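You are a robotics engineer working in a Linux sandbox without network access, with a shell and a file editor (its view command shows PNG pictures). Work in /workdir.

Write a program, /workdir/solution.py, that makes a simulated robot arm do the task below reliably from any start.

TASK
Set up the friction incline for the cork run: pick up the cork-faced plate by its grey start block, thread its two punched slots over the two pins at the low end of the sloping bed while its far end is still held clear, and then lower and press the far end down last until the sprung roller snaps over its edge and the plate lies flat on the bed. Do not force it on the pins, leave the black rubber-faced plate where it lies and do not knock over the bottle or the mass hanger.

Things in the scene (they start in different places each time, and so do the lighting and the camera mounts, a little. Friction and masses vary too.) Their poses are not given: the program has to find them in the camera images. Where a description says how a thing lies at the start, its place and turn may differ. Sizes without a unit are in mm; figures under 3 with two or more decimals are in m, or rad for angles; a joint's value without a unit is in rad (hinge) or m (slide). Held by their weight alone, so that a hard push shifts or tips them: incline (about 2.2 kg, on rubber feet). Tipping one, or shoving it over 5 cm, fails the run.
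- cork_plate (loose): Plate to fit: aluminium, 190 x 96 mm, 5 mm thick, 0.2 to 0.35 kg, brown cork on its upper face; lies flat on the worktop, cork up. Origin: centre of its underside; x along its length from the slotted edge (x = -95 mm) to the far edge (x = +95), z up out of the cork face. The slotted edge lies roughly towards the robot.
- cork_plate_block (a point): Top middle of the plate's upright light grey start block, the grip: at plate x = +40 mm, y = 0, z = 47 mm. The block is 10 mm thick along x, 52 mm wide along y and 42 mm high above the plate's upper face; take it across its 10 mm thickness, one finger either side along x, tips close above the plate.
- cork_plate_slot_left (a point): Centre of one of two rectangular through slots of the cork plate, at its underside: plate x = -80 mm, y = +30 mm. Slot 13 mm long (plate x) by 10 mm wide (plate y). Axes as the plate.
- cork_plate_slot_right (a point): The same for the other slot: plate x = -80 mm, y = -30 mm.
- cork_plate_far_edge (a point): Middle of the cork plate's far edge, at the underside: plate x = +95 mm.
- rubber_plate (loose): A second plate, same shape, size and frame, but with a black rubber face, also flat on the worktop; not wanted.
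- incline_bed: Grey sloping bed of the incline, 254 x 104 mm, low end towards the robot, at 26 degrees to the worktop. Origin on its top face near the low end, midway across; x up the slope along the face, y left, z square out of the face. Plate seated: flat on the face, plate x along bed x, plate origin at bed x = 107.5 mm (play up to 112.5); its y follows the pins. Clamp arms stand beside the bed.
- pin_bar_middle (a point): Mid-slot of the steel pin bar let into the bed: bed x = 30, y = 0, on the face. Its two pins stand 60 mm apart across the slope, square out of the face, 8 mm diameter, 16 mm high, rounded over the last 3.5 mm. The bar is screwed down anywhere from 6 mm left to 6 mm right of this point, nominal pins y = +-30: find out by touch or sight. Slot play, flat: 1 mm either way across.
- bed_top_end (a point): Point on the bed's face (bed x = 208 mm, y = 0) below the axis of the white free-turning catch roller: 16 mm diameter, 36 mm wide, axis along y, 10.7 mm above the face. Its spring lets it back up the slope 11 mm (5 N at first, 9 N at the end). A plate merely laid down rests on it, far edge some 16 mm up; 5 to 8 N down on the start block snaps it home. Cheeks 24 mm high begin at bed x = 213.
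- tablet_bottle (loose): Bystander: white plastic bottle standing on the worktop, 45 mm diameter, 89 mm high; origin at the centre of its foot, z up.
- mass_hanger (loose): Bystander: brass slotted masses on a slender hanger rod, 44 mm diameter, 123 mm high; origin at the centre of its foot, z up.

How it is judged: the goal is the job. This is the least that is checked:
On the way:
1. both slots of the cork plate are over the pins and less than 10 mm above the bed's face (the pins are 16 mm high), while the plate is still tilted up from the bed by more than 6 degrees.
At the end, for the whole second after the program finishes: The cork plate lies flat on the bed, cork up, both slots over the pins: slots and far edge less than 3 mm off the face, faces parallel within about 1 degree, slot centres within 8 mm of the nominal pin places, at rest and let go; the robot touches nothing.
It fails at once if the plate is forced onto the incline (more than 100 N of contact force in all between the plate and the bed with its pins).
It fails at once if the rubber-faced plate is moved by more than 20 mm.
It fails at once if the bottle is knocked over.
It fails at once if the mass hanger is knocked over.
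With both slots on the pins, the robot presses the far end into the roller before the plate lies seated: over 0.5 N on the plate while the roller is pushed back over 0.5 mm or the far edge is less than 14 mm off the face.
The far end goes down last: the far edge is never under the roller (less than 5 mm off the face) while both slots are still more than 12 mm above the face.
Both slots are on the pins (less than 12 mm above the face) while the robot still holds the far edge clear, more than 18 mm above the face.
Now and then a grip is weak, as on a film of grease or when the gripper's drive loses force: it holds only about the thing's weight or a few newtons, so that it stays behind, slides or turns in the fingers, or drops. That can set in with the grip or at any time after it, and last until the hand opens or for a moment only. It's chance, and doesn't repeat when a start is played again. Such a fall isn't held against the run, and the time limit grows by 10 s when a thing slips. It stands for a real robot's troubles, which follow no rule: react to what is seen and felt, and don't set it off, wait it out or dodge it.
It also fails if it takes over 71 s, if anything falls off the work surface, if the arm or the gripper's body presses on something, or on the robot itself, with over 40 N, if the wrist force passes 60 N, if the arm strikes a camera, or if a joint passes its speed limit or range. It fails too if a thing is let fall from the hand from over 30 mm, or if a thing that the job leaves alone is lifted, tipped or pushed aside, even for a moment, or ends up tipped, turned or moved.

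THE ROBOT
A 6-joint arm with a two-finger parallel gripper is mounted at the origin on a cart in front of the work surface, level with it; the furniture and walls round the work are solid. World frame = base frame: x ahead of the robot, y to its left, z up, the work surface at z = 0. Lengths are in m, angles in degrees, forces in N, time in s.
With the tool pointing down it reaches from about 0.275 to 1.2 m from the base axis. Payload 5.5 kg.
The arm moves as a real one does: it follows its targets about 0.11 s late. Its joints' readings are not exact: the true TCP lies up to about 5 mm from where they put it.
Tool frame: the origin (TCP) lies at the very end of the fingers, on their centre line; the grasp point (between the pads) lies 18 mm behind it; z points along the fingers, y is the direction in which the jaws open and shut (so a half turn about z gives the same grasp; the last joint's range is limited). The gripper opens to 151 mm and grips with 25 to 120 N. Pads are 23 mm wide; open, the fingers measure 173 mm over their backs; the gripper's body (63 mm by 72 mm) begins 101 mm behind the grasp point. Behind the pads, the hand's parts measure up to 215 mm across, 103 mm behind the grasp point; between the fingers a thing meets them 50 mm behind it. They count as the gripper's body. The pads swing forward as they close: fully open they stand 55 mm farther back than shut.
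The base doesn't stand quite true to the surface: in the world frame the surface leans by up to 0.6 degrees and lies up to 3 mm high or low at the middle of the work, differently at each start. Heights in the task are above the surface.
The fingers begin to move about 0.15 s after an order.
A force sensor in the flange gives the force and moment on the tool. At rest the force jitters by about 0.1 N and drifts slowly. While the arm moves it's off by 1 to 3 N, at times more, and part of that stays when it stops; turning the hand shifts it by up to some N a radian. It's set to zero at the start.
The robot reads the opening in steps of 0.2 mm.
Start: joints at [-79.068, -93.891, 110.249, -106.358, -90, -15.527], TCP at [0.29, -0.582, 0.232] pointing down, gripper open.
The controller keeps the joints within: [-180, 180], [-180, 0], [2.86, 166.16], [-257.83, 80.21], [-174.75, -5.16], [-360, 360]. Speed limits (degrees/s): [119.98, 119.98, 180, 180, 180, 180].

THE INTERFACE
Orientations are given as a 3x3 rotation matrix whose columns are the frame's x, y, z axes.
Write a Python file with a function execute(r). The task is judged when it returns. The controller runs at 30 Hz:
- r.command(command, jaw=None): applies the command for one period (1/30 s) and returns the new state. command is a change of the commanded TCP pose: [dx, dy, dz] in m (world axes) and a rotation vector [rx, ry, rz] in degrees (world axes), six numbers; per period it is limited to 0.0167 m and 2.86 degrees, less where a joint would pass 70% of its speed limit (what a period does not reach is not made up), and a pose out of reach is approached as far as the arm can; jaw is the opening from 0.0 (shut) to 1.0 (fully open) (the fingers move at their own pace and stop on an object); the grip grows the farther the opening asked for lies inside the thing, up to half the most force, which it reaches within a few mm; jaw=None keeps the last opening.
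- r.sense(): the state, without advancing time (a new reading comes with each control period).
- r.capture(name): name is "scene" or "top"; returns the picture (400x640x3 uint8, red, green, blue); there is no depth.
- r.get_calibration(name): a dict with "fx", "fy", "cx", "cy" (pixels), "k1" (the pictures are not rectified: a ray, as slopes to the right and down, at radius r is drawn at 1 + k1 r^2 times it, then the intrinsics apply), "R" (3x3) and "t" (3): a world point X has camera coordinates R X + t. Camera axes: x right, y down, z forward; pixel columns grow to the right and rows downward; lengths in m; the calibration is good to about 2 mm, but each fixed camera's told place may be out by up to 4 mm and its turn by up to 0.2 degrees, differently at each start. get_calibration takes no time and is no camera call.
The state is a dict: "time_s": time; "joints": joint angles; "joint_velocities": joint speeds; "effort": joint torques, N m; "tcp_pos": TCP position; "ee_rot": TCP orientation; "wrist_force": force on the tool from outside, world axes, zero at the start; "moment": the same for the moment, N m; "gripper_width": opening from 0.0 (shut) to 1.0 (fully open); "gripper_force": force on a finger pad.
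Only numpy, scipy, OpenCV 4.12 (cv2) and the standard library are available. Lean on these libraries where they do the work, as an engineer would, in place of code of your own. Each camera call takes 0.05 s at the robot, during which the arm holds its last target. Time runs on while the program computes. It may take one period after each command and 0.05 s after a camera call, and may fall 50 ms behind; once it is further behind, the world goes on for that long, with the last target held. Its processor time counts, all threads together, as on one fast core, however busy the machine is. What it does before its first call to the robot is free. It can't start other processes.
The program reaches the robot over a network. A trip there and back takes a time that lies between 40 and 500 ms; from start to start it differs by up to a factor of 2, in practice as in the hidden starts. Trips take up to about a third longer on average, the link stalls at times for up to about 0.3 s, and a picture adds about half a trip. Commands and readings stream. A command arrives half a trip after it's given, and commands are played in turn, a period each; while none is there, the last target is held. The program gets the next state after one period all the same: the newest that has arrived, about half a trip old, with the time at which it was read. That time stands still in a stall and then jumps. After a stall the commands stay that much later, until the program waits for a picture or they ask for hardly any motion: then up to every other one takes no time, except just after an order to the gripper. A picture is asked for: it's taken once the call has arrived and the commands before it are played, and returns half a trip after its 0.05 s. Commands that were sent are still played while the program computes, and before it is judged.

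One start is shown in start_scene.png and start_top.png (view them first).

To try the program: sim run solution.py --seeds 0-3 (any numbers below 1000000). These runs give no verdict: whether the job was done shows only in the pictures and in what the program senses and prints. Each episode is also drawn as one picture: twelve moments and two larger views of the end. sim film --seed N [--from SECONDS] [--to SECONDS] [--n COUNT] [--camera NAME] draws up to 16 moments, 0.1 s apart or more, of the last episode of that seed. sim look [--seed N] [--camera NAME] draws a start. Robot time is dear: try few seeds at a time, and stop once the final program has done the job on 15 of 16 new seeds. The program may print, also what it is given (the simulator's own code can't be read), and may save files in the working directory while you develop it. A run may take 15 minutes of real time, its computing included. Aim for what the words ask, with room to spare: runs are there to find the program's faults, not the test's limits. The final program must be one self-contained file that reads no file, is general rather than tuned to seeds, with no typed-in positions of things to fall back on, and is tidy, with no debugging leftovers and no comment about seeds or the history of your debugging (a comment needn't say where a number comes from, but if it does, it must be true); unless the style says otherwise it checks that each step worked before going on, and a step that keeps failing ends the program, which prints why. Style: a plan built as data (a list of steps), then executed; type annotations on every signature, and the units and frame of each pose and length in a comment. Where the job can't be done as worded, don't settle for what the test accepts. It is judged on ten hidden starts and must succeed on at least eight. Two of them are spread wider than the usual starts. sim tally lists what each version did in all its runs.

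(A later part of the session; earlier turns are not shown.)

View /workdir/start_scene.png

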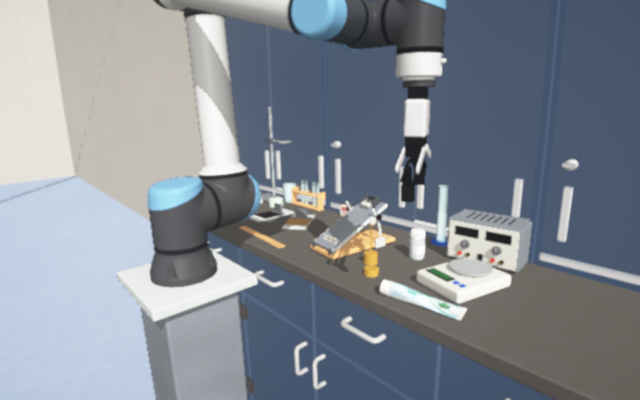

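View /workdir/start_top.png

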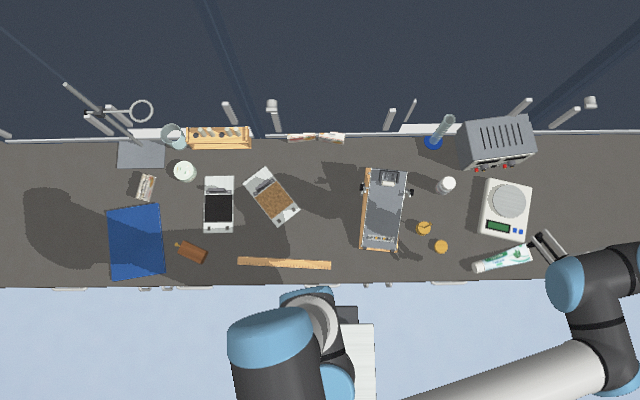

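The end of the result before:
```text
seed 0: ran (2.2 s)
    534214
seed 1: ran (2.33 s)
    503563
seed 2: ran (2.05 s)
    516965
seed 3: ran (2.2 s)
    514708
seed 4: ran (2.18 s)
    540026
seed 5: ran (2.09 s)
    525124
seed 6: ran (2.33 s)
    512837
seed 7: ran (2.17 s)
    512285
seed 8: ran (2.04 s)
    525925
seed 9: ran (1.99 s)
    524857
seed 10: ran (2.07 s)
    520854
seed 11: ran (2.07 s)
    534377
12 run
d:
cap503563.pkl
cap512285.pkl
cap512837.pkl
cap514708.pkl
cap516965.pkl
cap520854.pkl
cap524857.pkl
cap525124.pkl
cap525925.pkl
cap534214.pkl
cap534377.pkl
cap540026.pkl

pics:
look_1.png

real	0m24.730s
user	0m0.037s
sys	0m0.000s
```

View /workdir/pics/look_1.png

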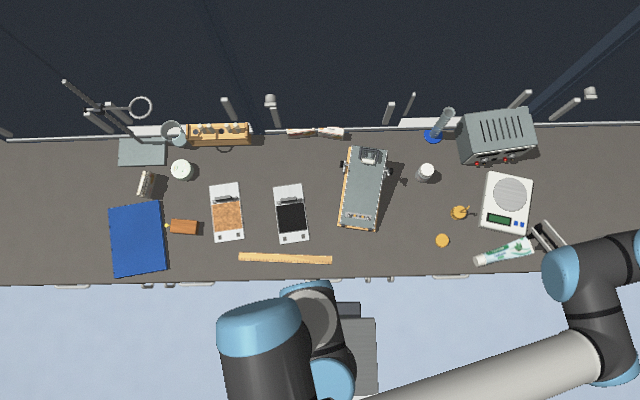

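```bash
cd /workdir; cat > ld.py <<'E'
import pickle,numpy as np,cv2
IDS=[534214,503563,516965,514708,540026,525124,512837,512285,525925,524857,520854,534377]
def load(i): return pickle.load(open(f'd/cap{IDS[i]}.pkl','rb'))
def save(n,im): cv2.imwrite(n,cv2.cvtColor(im,cv2.COLOR_RGB2BGR))
E
python3 -c "
from ld import *
ims=[cv2.resize(load(i)['top'][0][120:290,170:490],None,fx=2,fy=2,interpolation=cv2.INTER_CUBIC) for i in range(12)]
save('a.png',np.vstack([np.hstack(ims[i*3:i*3+3]) for i in range(4)]))
d=load(0)
m=np.mean(d['top'],0).astype(np.uint8)
print(np.std(np.array(d['top'],float),0).mean(),np.std(np.array(d['scene'],float),0).mean())
save('b.png',cv2.resize(m[150:270,190:430],None,fx=8,fy=8,interpolation=cv2.INTER_CUBIC))
m=np.mean(d['scene'],0).astype(np.uint8)
save('c.png',cv2.resize(m[170:290,230:430],None,fx=8,fy=8,interpolation=cv2.INTER_CUBIC))
for i in range(12):
  d=load(i)
  print([(-d[c]['R'].T@d[c]['t']).round(3) for c in ('top_cal','scene_cal')])
"
```

View /workdir/a.png

View /workdir/b.png

View /workdir/c.png

```text
1.2465438131889384 0.4685957239473978
[array([0.273, 0.005, 1.393]), array([-0.377, -1.057,  0.448])]
[array([0.286, 0.002, 1.389]), array([-0.358, -1.036,  0.464])]
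[array([ 0.257, -0.015,  1.413]), array([-0.382, -1.059,  0.452])]
[array([ 0.261, -0.01 ,  1.404]), array([-0.377, -1.046,  0.452])]
[array([0.285, 0.002, 1.389]), array([-0.363, -1.033,  0.486])]
[array([ 0.251, -0.012,  1.413]), array([-0.371, -1.032,  0.444])]
[array([ 0.269, -0.021,  1.418]), array([-0.356, -1.029,  0.484])]
[array([ 0.27 , -0.   ,  1.384]), array([-0.393, -1.053,  0.438])]
[array([0.254, 0.009, 1.405]), array([-0.391, -1.036,  0.477])]
[array([ 2.560e-01, -1.000e-03,  1.411e+00]), array([-0.376, -1.022,  0.462])]
[array([ 0.272, -0.008,  1.42 ]), array([-0.387, -1.037,  0.454])]
[array([0.247, 0.003, 1.38 ]), array([-0.391, -1.03 ,  0.471])]
```

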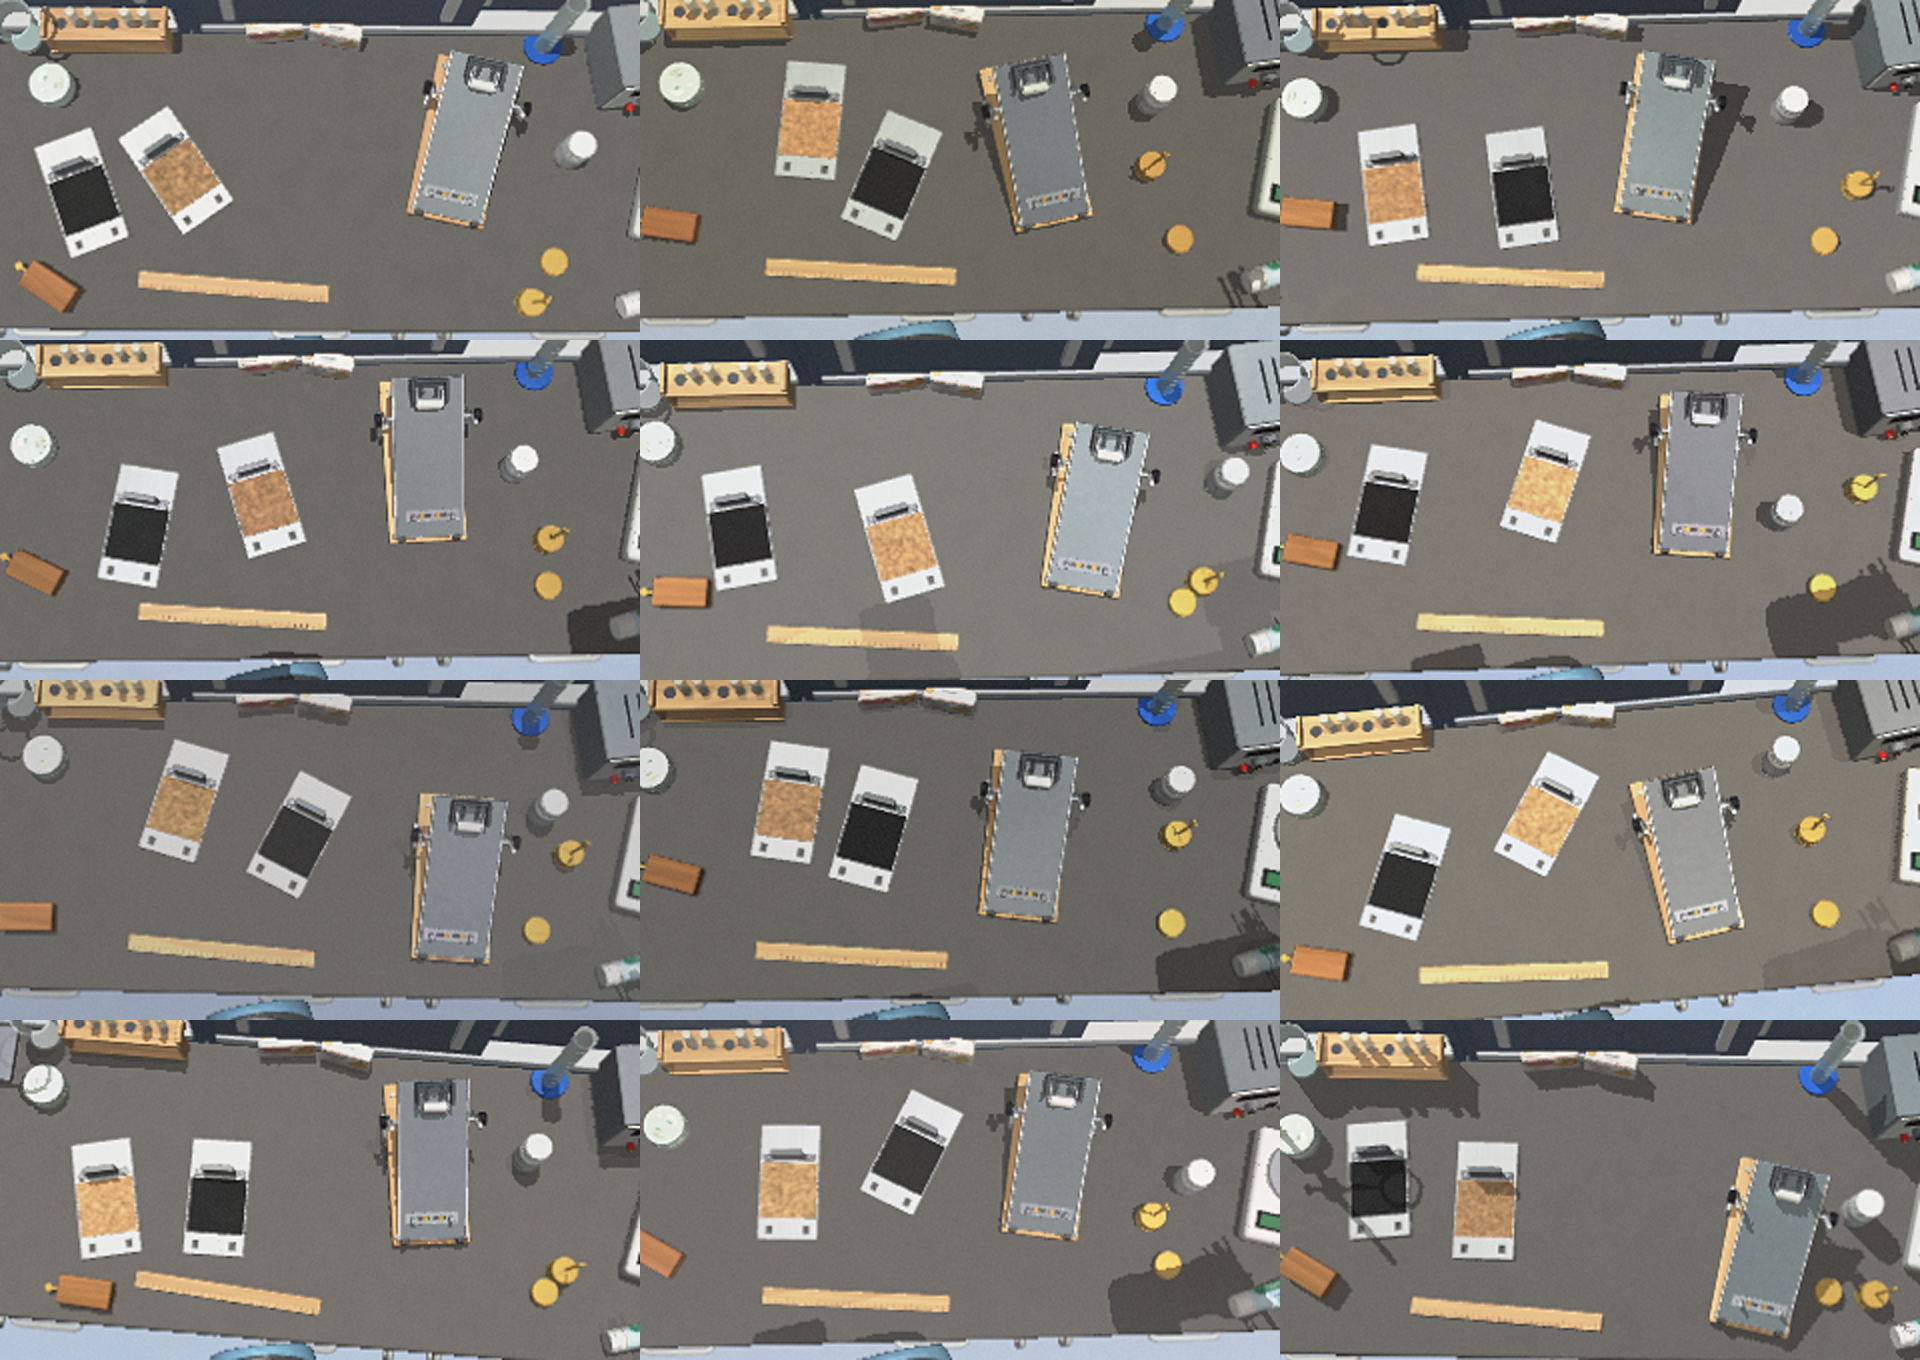

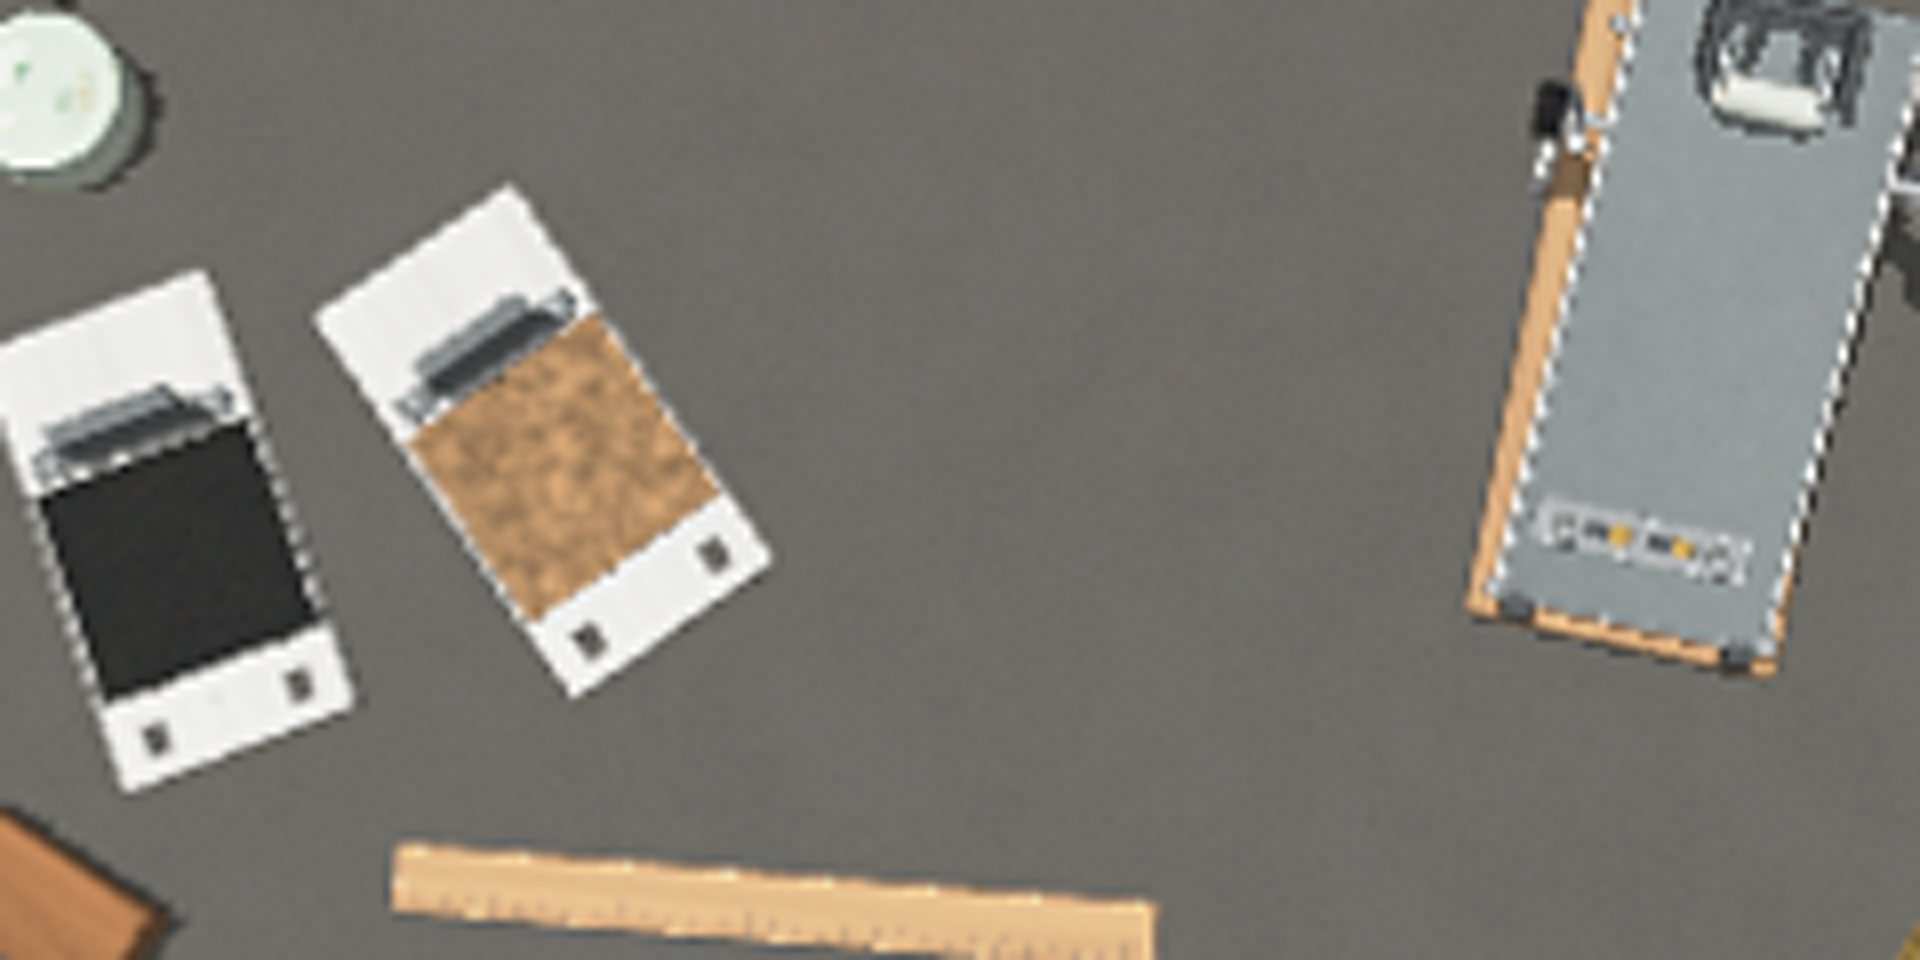

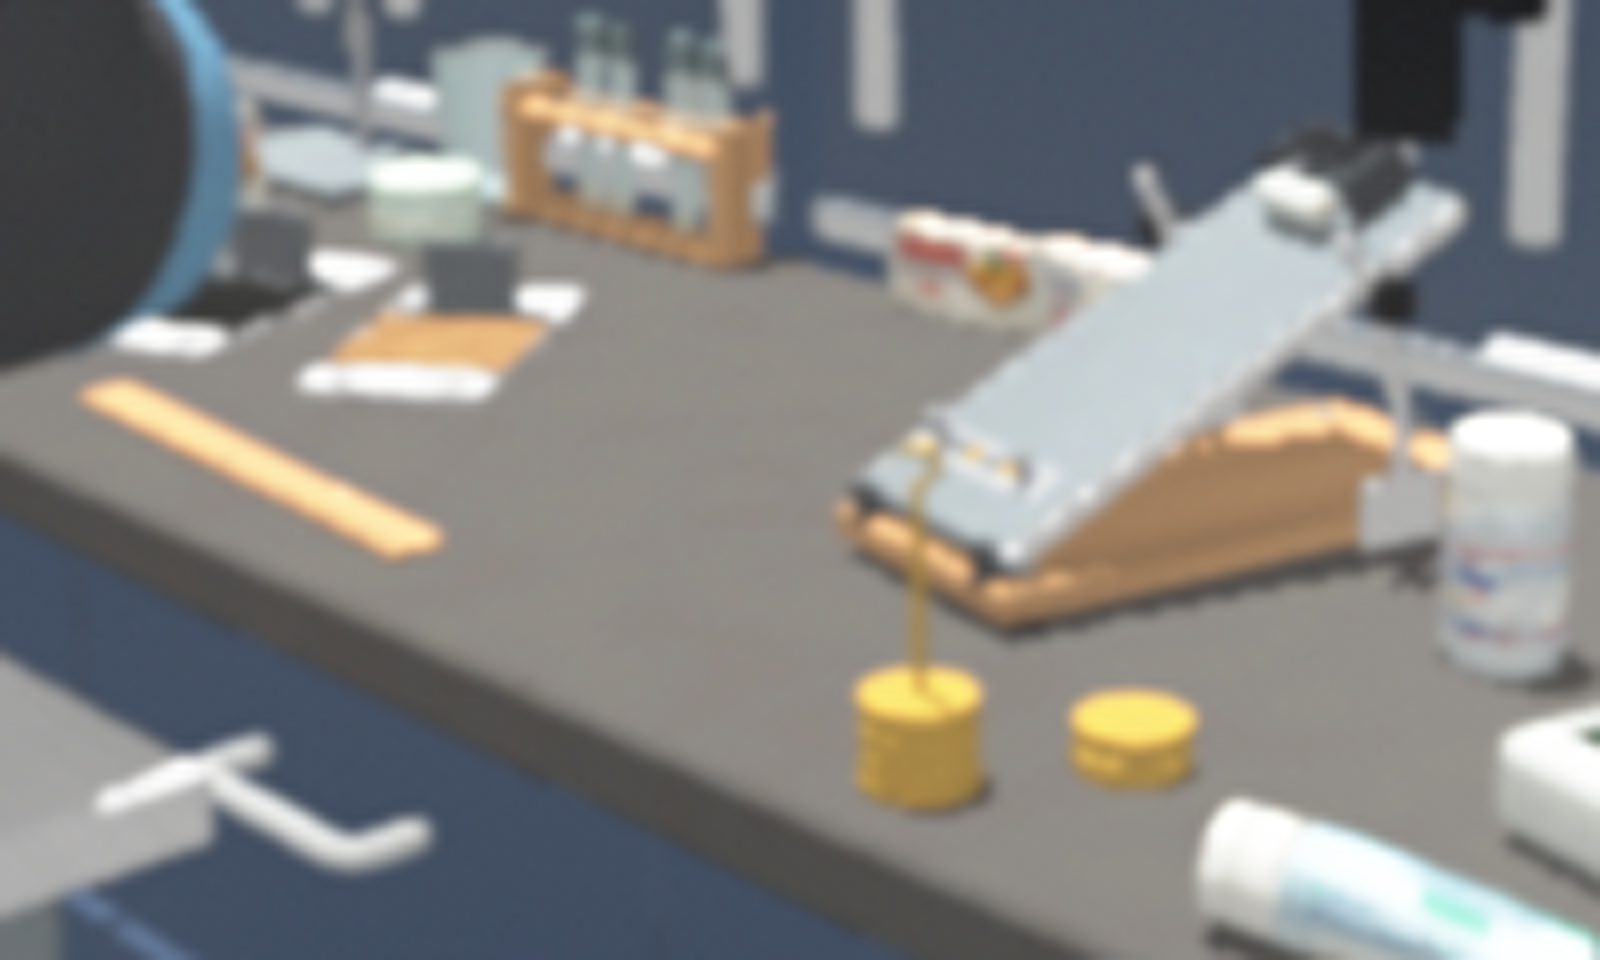

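```bash
cd /workdir; python3 -c "
from ld import *
ims=[]
for i in range(12):
  m=np.mean(load(i)['top'],0).astype(np.uint8)
  cx=[402,368,363,385,398,373,402,372,378,385,377,412][i]
  cx=[402,370,362,385,398,378,402,366,378,385,376,412][i]
  cy=[190,192,190,180,205,188,220,200,205,192,188,234][i]
  ims.append(cv2.resize(m[cy-50:cy+50,cx-36:cx+36],None,fx=6.5,fy=6.5,interpolation=cv2.INTER_CUBIC))
save('a.png',np.vstack([np.hstack(ims[i*4:i*4+4]) for i in range(3)]))
"; sim look --seed 0 --camera wrist; sim look --seed 0
```

View /workdir/a.png

```text
picture: /workdir/pics/look_3.png
refused: cameras: scene, top
```

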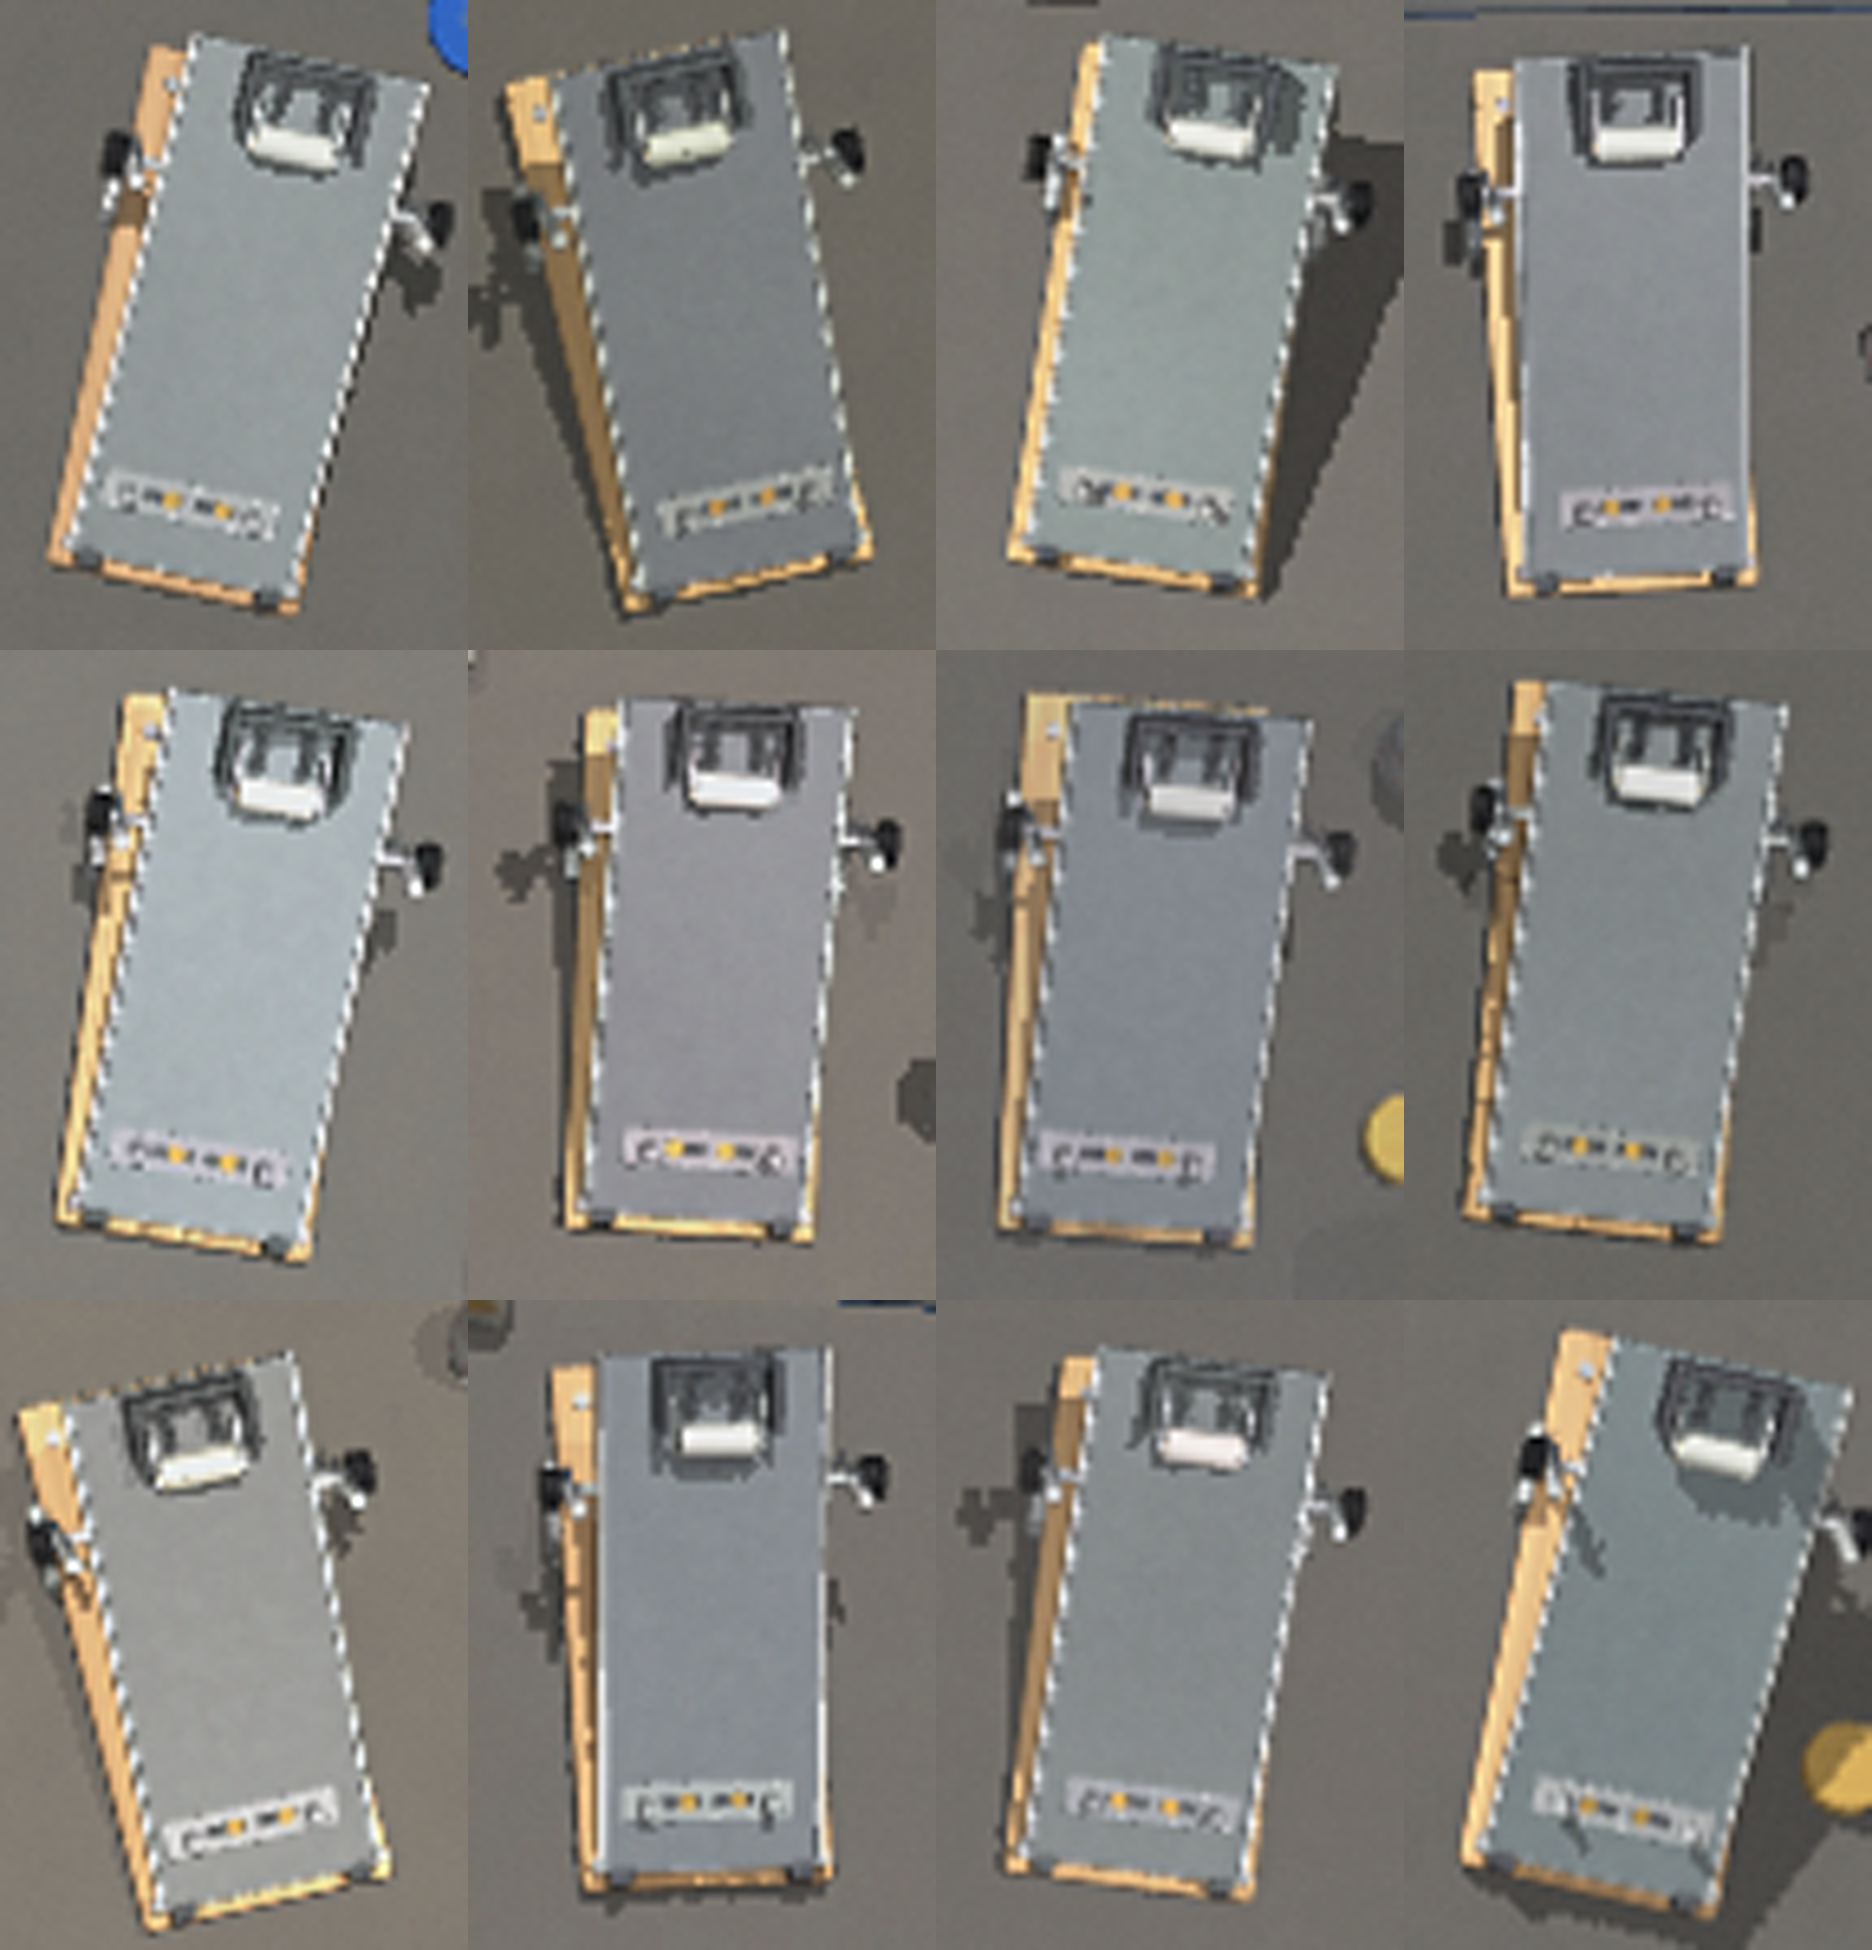

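```bash
cd /workdir; cat > geo.py <<'E'
from ld import *
from scipy.spatial.transform import Rotation as Rot
from scipy.optimize import least_squares
from scipy import ndimage as ndi
def proj(c,X):
    p=X@c['R'].T+c['t']; xy=p[...,:2]/p[...,2:]; xy=xy*(1+c['k1']*(xy**2).sum(-1,keepdims=True))
    return xy*[c['fx'],c['fy']]+[c['cx'],c['cy']]
def samp(im,c,X):
    uv=proj(c,X).astype(np.float32); return cv2.remap(im,uv[...,0],uv[...,1],cv2.INTER_CUBIC)
def grid(R,t,xr,yr,z,step):
    xs=np.arange(xr[1],xr[0],-step); ys=np.arange(yr[1],yr[0],-step)
    G=np.stack(np.broadcast_arrays(xs[:,None],ys[None],z),-1); return G@R.T+t,xs,ys
E
cat > g1.py <<'E'
from geo import *
res=[];pl=[];bd=[];sc=[]
for i in range(12):
    d=load(i); im=np.mean(d['top'],0).astype(np.float32); c=d['top_cal']
    G,xs,ys=grid(np.eye(3),0,(.3,.85),(-.5,.55),.005,.002); o=samp(im,c,G)
    ch=(o[...,0]-o[...,2])/(o.sum(-1)+1)
    m=cv2.morphologyEx((ch>.12).astype(np.uint8),cv2.MORPH_OPEN,cv2.getStructuringElement(cv2.MORPH_ELLIPSE,(31,31)))
    n,l,st,ce=cv2.connectedComponentsWithStats(m); k=1+np.argmax(st[1:,4])
    n2,l2=cv2.connectedComponents((ch>.12).astype(np.uint8)); kk=l2[int(ce[k][1]),int(ce[k][0])]
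    P=G[l2==kk][:,:2].astype(np.float32)*1000; rc=cv2.minAreaRect(P); a=(rc[2]+45)%90-45
    R=Rot.from_euler('z',a,degrees=True).as_matrix(); t=np.r_[P.mean(0)/1000,0]
    G2,_,_=grid(R,t,(-.1,.13),(-.07,.07),.005,.0005); pl.append(samp(im,c,G2))
    # screws
    G,xs,ys=grid(np.eye(3),0,(.3,.85),(-.5,.1),.05,.001); o=samp(im,c,G)
    y=(o[...,0]+o[...,1])/2-o[...,2]
    dog=cv2.GaussianBlur(y,None,2.5)-cv2.dilate(cv2.GaussianBlur(y,None,2),np.pad(np.zeros((15,15),np.uint8),1,constant_values=1))
    pk=np.argwhere((dog==ndi.maximum_filter(dog,9))&(dog>15))
    print(i,n,rc[1],round(a,1),t.round(3),[(G[p[0],p[1],:2].round(3).tolist(),int(dog[p[0],p[1]])) for p in pk])
save('a.png',np.vstack([np.hstack(pl[:6]),np.hstack(pl[6:])]).clip(0,255).astype(np.uint8))
E
python3 g1.py
```

View /workdir/a.png

```text
0 2 (91.13815307617188, 90.67315673828125) 35.5 [0.525 0.209 0.   ] [([0.766, 0.093], 22), ([0.765, -0.009], 40), ([0.49, -0.209], 68), ([0.485, -0.233], 66), ([0.439, -0.263], 31)]
1 2 (92.39061737060547, 91.71092224121094) -5.6 [0.574 0.206 0.   ] [([0.758, -0.003], 36), ([0.626, -0.499], 22), ([0.45, -0.187], 54), ([0.445, -0.163], 56), ([0.423, -0.233], 33), ([0.4, -0.122], 17)]
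2 2 (91.43731689453125, 90.99559020996094) 6.3 [0.49 0.31 0.  ] [([0.765, 0.096], 23), ([0.764, -0.008], 33), ([0.473, -0.104], 71), ([0.468, -0.129], 69), ([0.423, -0.163], 31)]
3 2 (90.38324737548828, 91.7568588256836) 15.9 [0.528 0.066 0.   ] [([0.76, -0.011], 31), ([0.497, -0.21], 61), ([0.495, -0.185], 63), ([0.46, -0.25], 39)]
4 2 (89.91614532470703, 91.13510131835938) 14.5 [0.484 0.057 0.   ] [([0.757, 0.095], 33), ([0.757, -0.008], 45), ([0.584, -0.198], 19), ([0.44, -0.216], 78), ([0.436, -0.241], 82), ([0.392, -0.272], 41)]
5 2 (91.7525634765625, 90.27267456054688) -19.7 [0.566 0.062 0.   ] [([0.76, 0.094], 27), ([0.758, -0.009], 32), ([0.557, -0.482], 31), ([0.481, -0.167], 80), ([0.479, -0.192], 79), ([0.437, -0.227], 39)]
6 2 (91.21061706542969, 90.71705627441406) -15.8 [0.578 0.194 0.   ] [([0.763, -0.009], 33), ([0.528, -0.463], 22), ([0.375, -0.236], 56), ([0.374, -0.261], 55), ([0.336, -0.298], 29)]
7 2 (92.53779602050781, 91.80996704101562) -9.0 [0.58  0.222 0.   ] [([0.765, -0.007], 52), ([0.764, 0.096], 26), ([0.543, -0.421], 30), ([0.437, -0.132], 65), ([0.434, -0.157], 69), ([0.392, -0.193], 17)]
8 2 (92.08023071289062, 89.8614273071289) -33.7 [0.585 0.051 0.   ] [([0.76, -0.009], 45), ([0.547, -0.118], 22), ([0.538, -0.4], 36), ([0.408, -0.2], 70), ([0.405, -0.175], 72), ([0.377, -0.242], 36)]
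9 2 (90.57827758789062, 91.41386413574219) 12.9 [0.474 0.332 0.   ] [([0.766, -0.007], 49), ([0.492, -0.206], 62), ([0.489, -0.182], 72), ([0.46, -0.25], 25)]
10 2 (91.254150390625, 90.17176055908203) -2.4 [0.527 0.231 0.   ] [([0.761, 0.098], 17), ([0.761, -0.007], 33), ([0.476, -0.169], 77), ([0.473, -0.194], 77), ([0.446, -0.118], 28), ([0.43, -0.228], 29)]
11 2 (90.0, 90.0) 0.0 [0.505 0.158 0.   ] [([0.754, -0.009], 44), ([0.357, -0.252], 56), ([0.353, -0.277], 52), ([0.309, -0.306], 19)]
```

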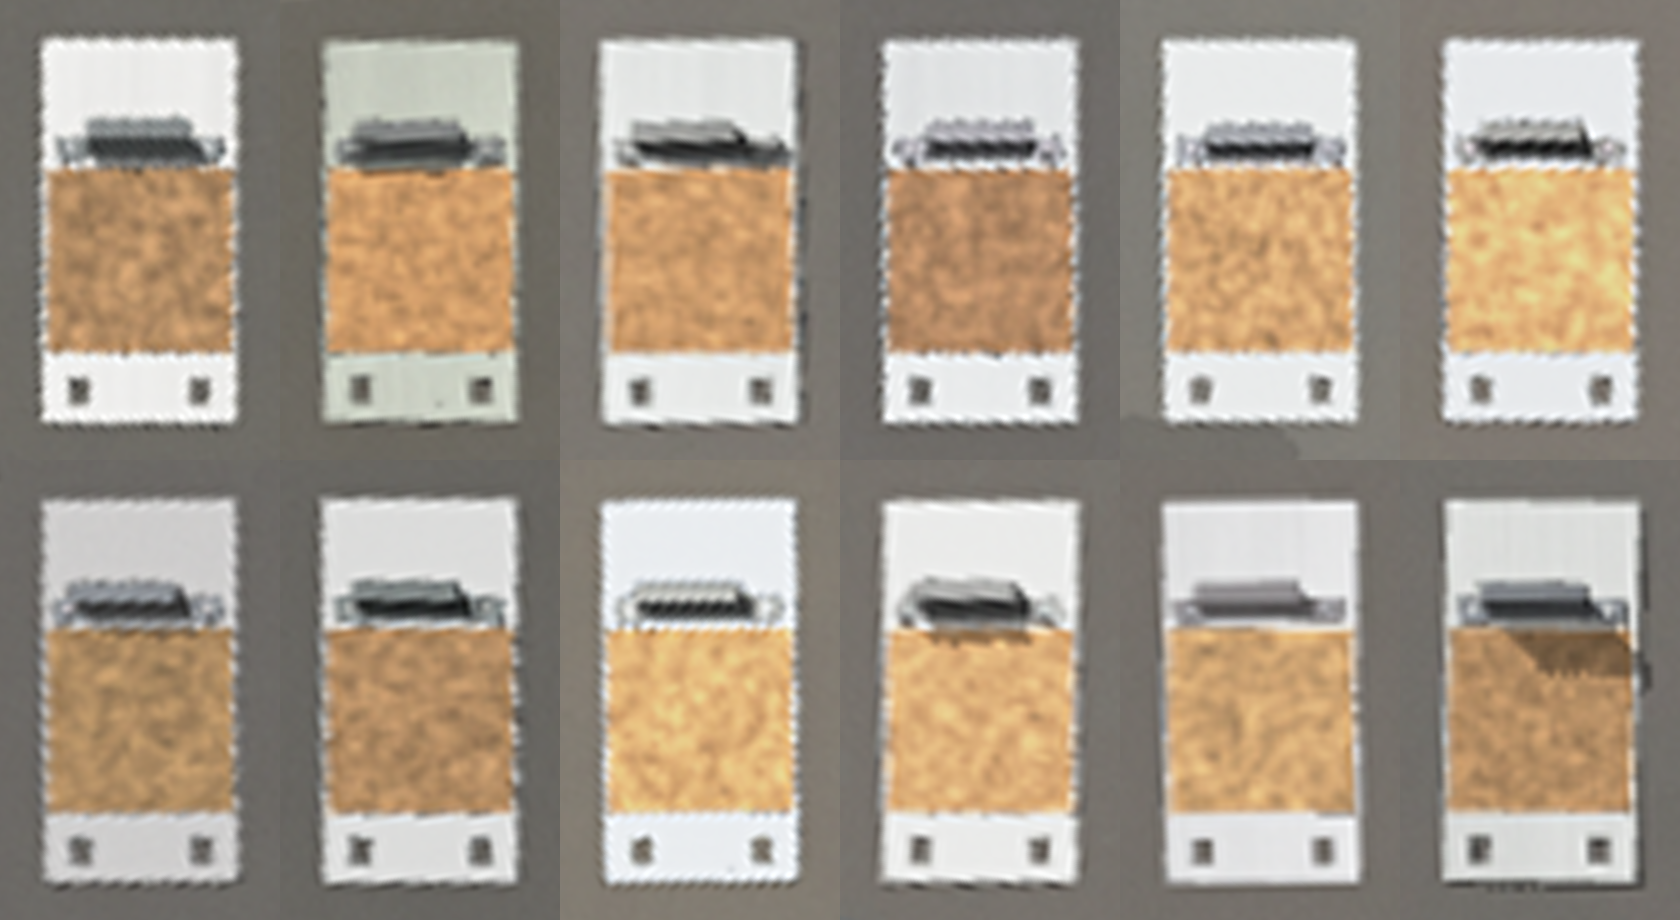

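```bash
cd /workdir; cat > g2.py <<'E'
from geo import *
def bedR(a): return Rot.from_euler('ZY',[a,-26],degrees=True).as_matrix()
out=[];T=[];S=[]
for i in range(12):
    d=load(i); im=np.mean(d['top'],0).astype(np.float32); c=d['top_cal']; im2=np.mean(d['scene'],0).astype(np.float32); c2=d['scene_cal']
    G,xs,ys=grid(np.eye(3),0,(.3,.85),(-.5,.1),.05,.001); o=samp(im,c,G)
    y=(o[...,0]+o[...,1])/2-o[...,2]
    dog=cv2.GaussianBlur(y,None,2.5)-cv2.dilate(cv2.GaussianBlur(y,None,2),np.pad(np.zeros((15,15),np.uint8),1,constant_values=1))
    pk=np.argwhere((dog==ndi.maximum_filter(dog,9))&(dog>15)); pk=sorted(pk,key=lambda p:-dog[p[0],p[1]])[:2]
    P=np.array([G[p[0],p[1]] for p in pk]); m=P.mean(0); cam=-c['R'].T@c['t']
    # height by scene screws
    best=[]
    yy=(im2[...,0]+im2[...,1])/2-im2[...,2]
    for z in np.arange(.035,.065,.0005):
        Q=cam+(P-cam)*((z-cam[2])/(.05-cam[2])); best.append((samp(yy,c2,Q[None]).sum(),z))
    z=max(best)[1]
    h=.046
    m=cam+(m-cam)*((h-cam[2])/(.05-cam[2]))
    g=im.min(-1); sc=[]
    for a in np.arange(-30,30,.2):
        R=bedR(a); t=m-R@[.03,0,0]
        xs=np.linspace(.01,.24,80)
        v=0
        for s in(-1,1):
            f=lambda yv:samp(g,c,(np.c_[xs,xs*0+s*yv,xs*0]@R.T+t)[None]).mean()
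            v+=2*f(.051)-f(.047)-f(.055)
        sc.append((v,a))
    a=max(sc)[1]; R=bedR(a); t=m-R@[.03,0,0]
    print(i,z,a,t); out.append((a,t))
    G,_,_=grid(R,t,(-.03,.27),(-.075,.075),0,.0005); T.append(samp(im,c,G)); S.append(samp(im2,c2,G))
pickle.dump(out,open('d/beds.pk','wb'))
save('a.png',np.vstack([np.hstack(T[:6]),np.hstack(T[6:])]).clip(0,255).astype(np.uint8))
save('b.png',cv2.resize(np.hstack([np.mean(T,0),np.mean(S,0)]),None,fx=2,fy=2).clip(0,255).astype(np.uint8))
save('c.png',cv2.resize(np.vstack([np.hstack([t[430:530,30:270] for t in T[k*3:k*3+3]]) for k in range(4)]),None,fx=2.5,fy=2.5).clip(0,255).astype(np.uint8))
E
python3 g2.py
```

View /workdir/b.png

View /workdir/c.png

```text
0 0.05350000000000002 -13.400000000000059 [ 0.46190982 -0.21542398  0.03284887]
1 0.048500000000000015 10.19999999999986 [ 0.42144392 -0.18030344  0.03284887]
2 0.049500000000000016 -11.400000000000066 [ 0.44469534 -0.11146773  0.03284887]
3 0.047500000000000014 1.3999999999998884 [ 0.46973881 -0.19871257  0.03284887]
4 0.05450000000000002 -11.600000000000065 [ 0.41204481 -0.2237671   0.03284887]
5 0.047500000000000014 -6.600000000000083 [ 0.4538879  -0.17689253  0.03284887]
6 0.05650000000000002 -4.000000000000092 [ 0.34791005 -0.24728308  0.03284887]
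7 0.048000000000000015 -8.200000000000077 [ 0.4093078  -0.1410873   0.03284887]
8 0.05300000000000002 6.399999999999871 [ 0.38015403 -0.19108525  0.03284887]
9 0.05400000000000002 7.999999999999865 [ 0.46448723 -0.19832086  0.03284887]
10 0.05500000000000002 -10.000000000000071 [ 0.44853554 -0.17732511  0.03284887]
11 0.046500000000000014 -12.800000000000061 [ 0.32903093 -0.25933134  0.03284887]
```

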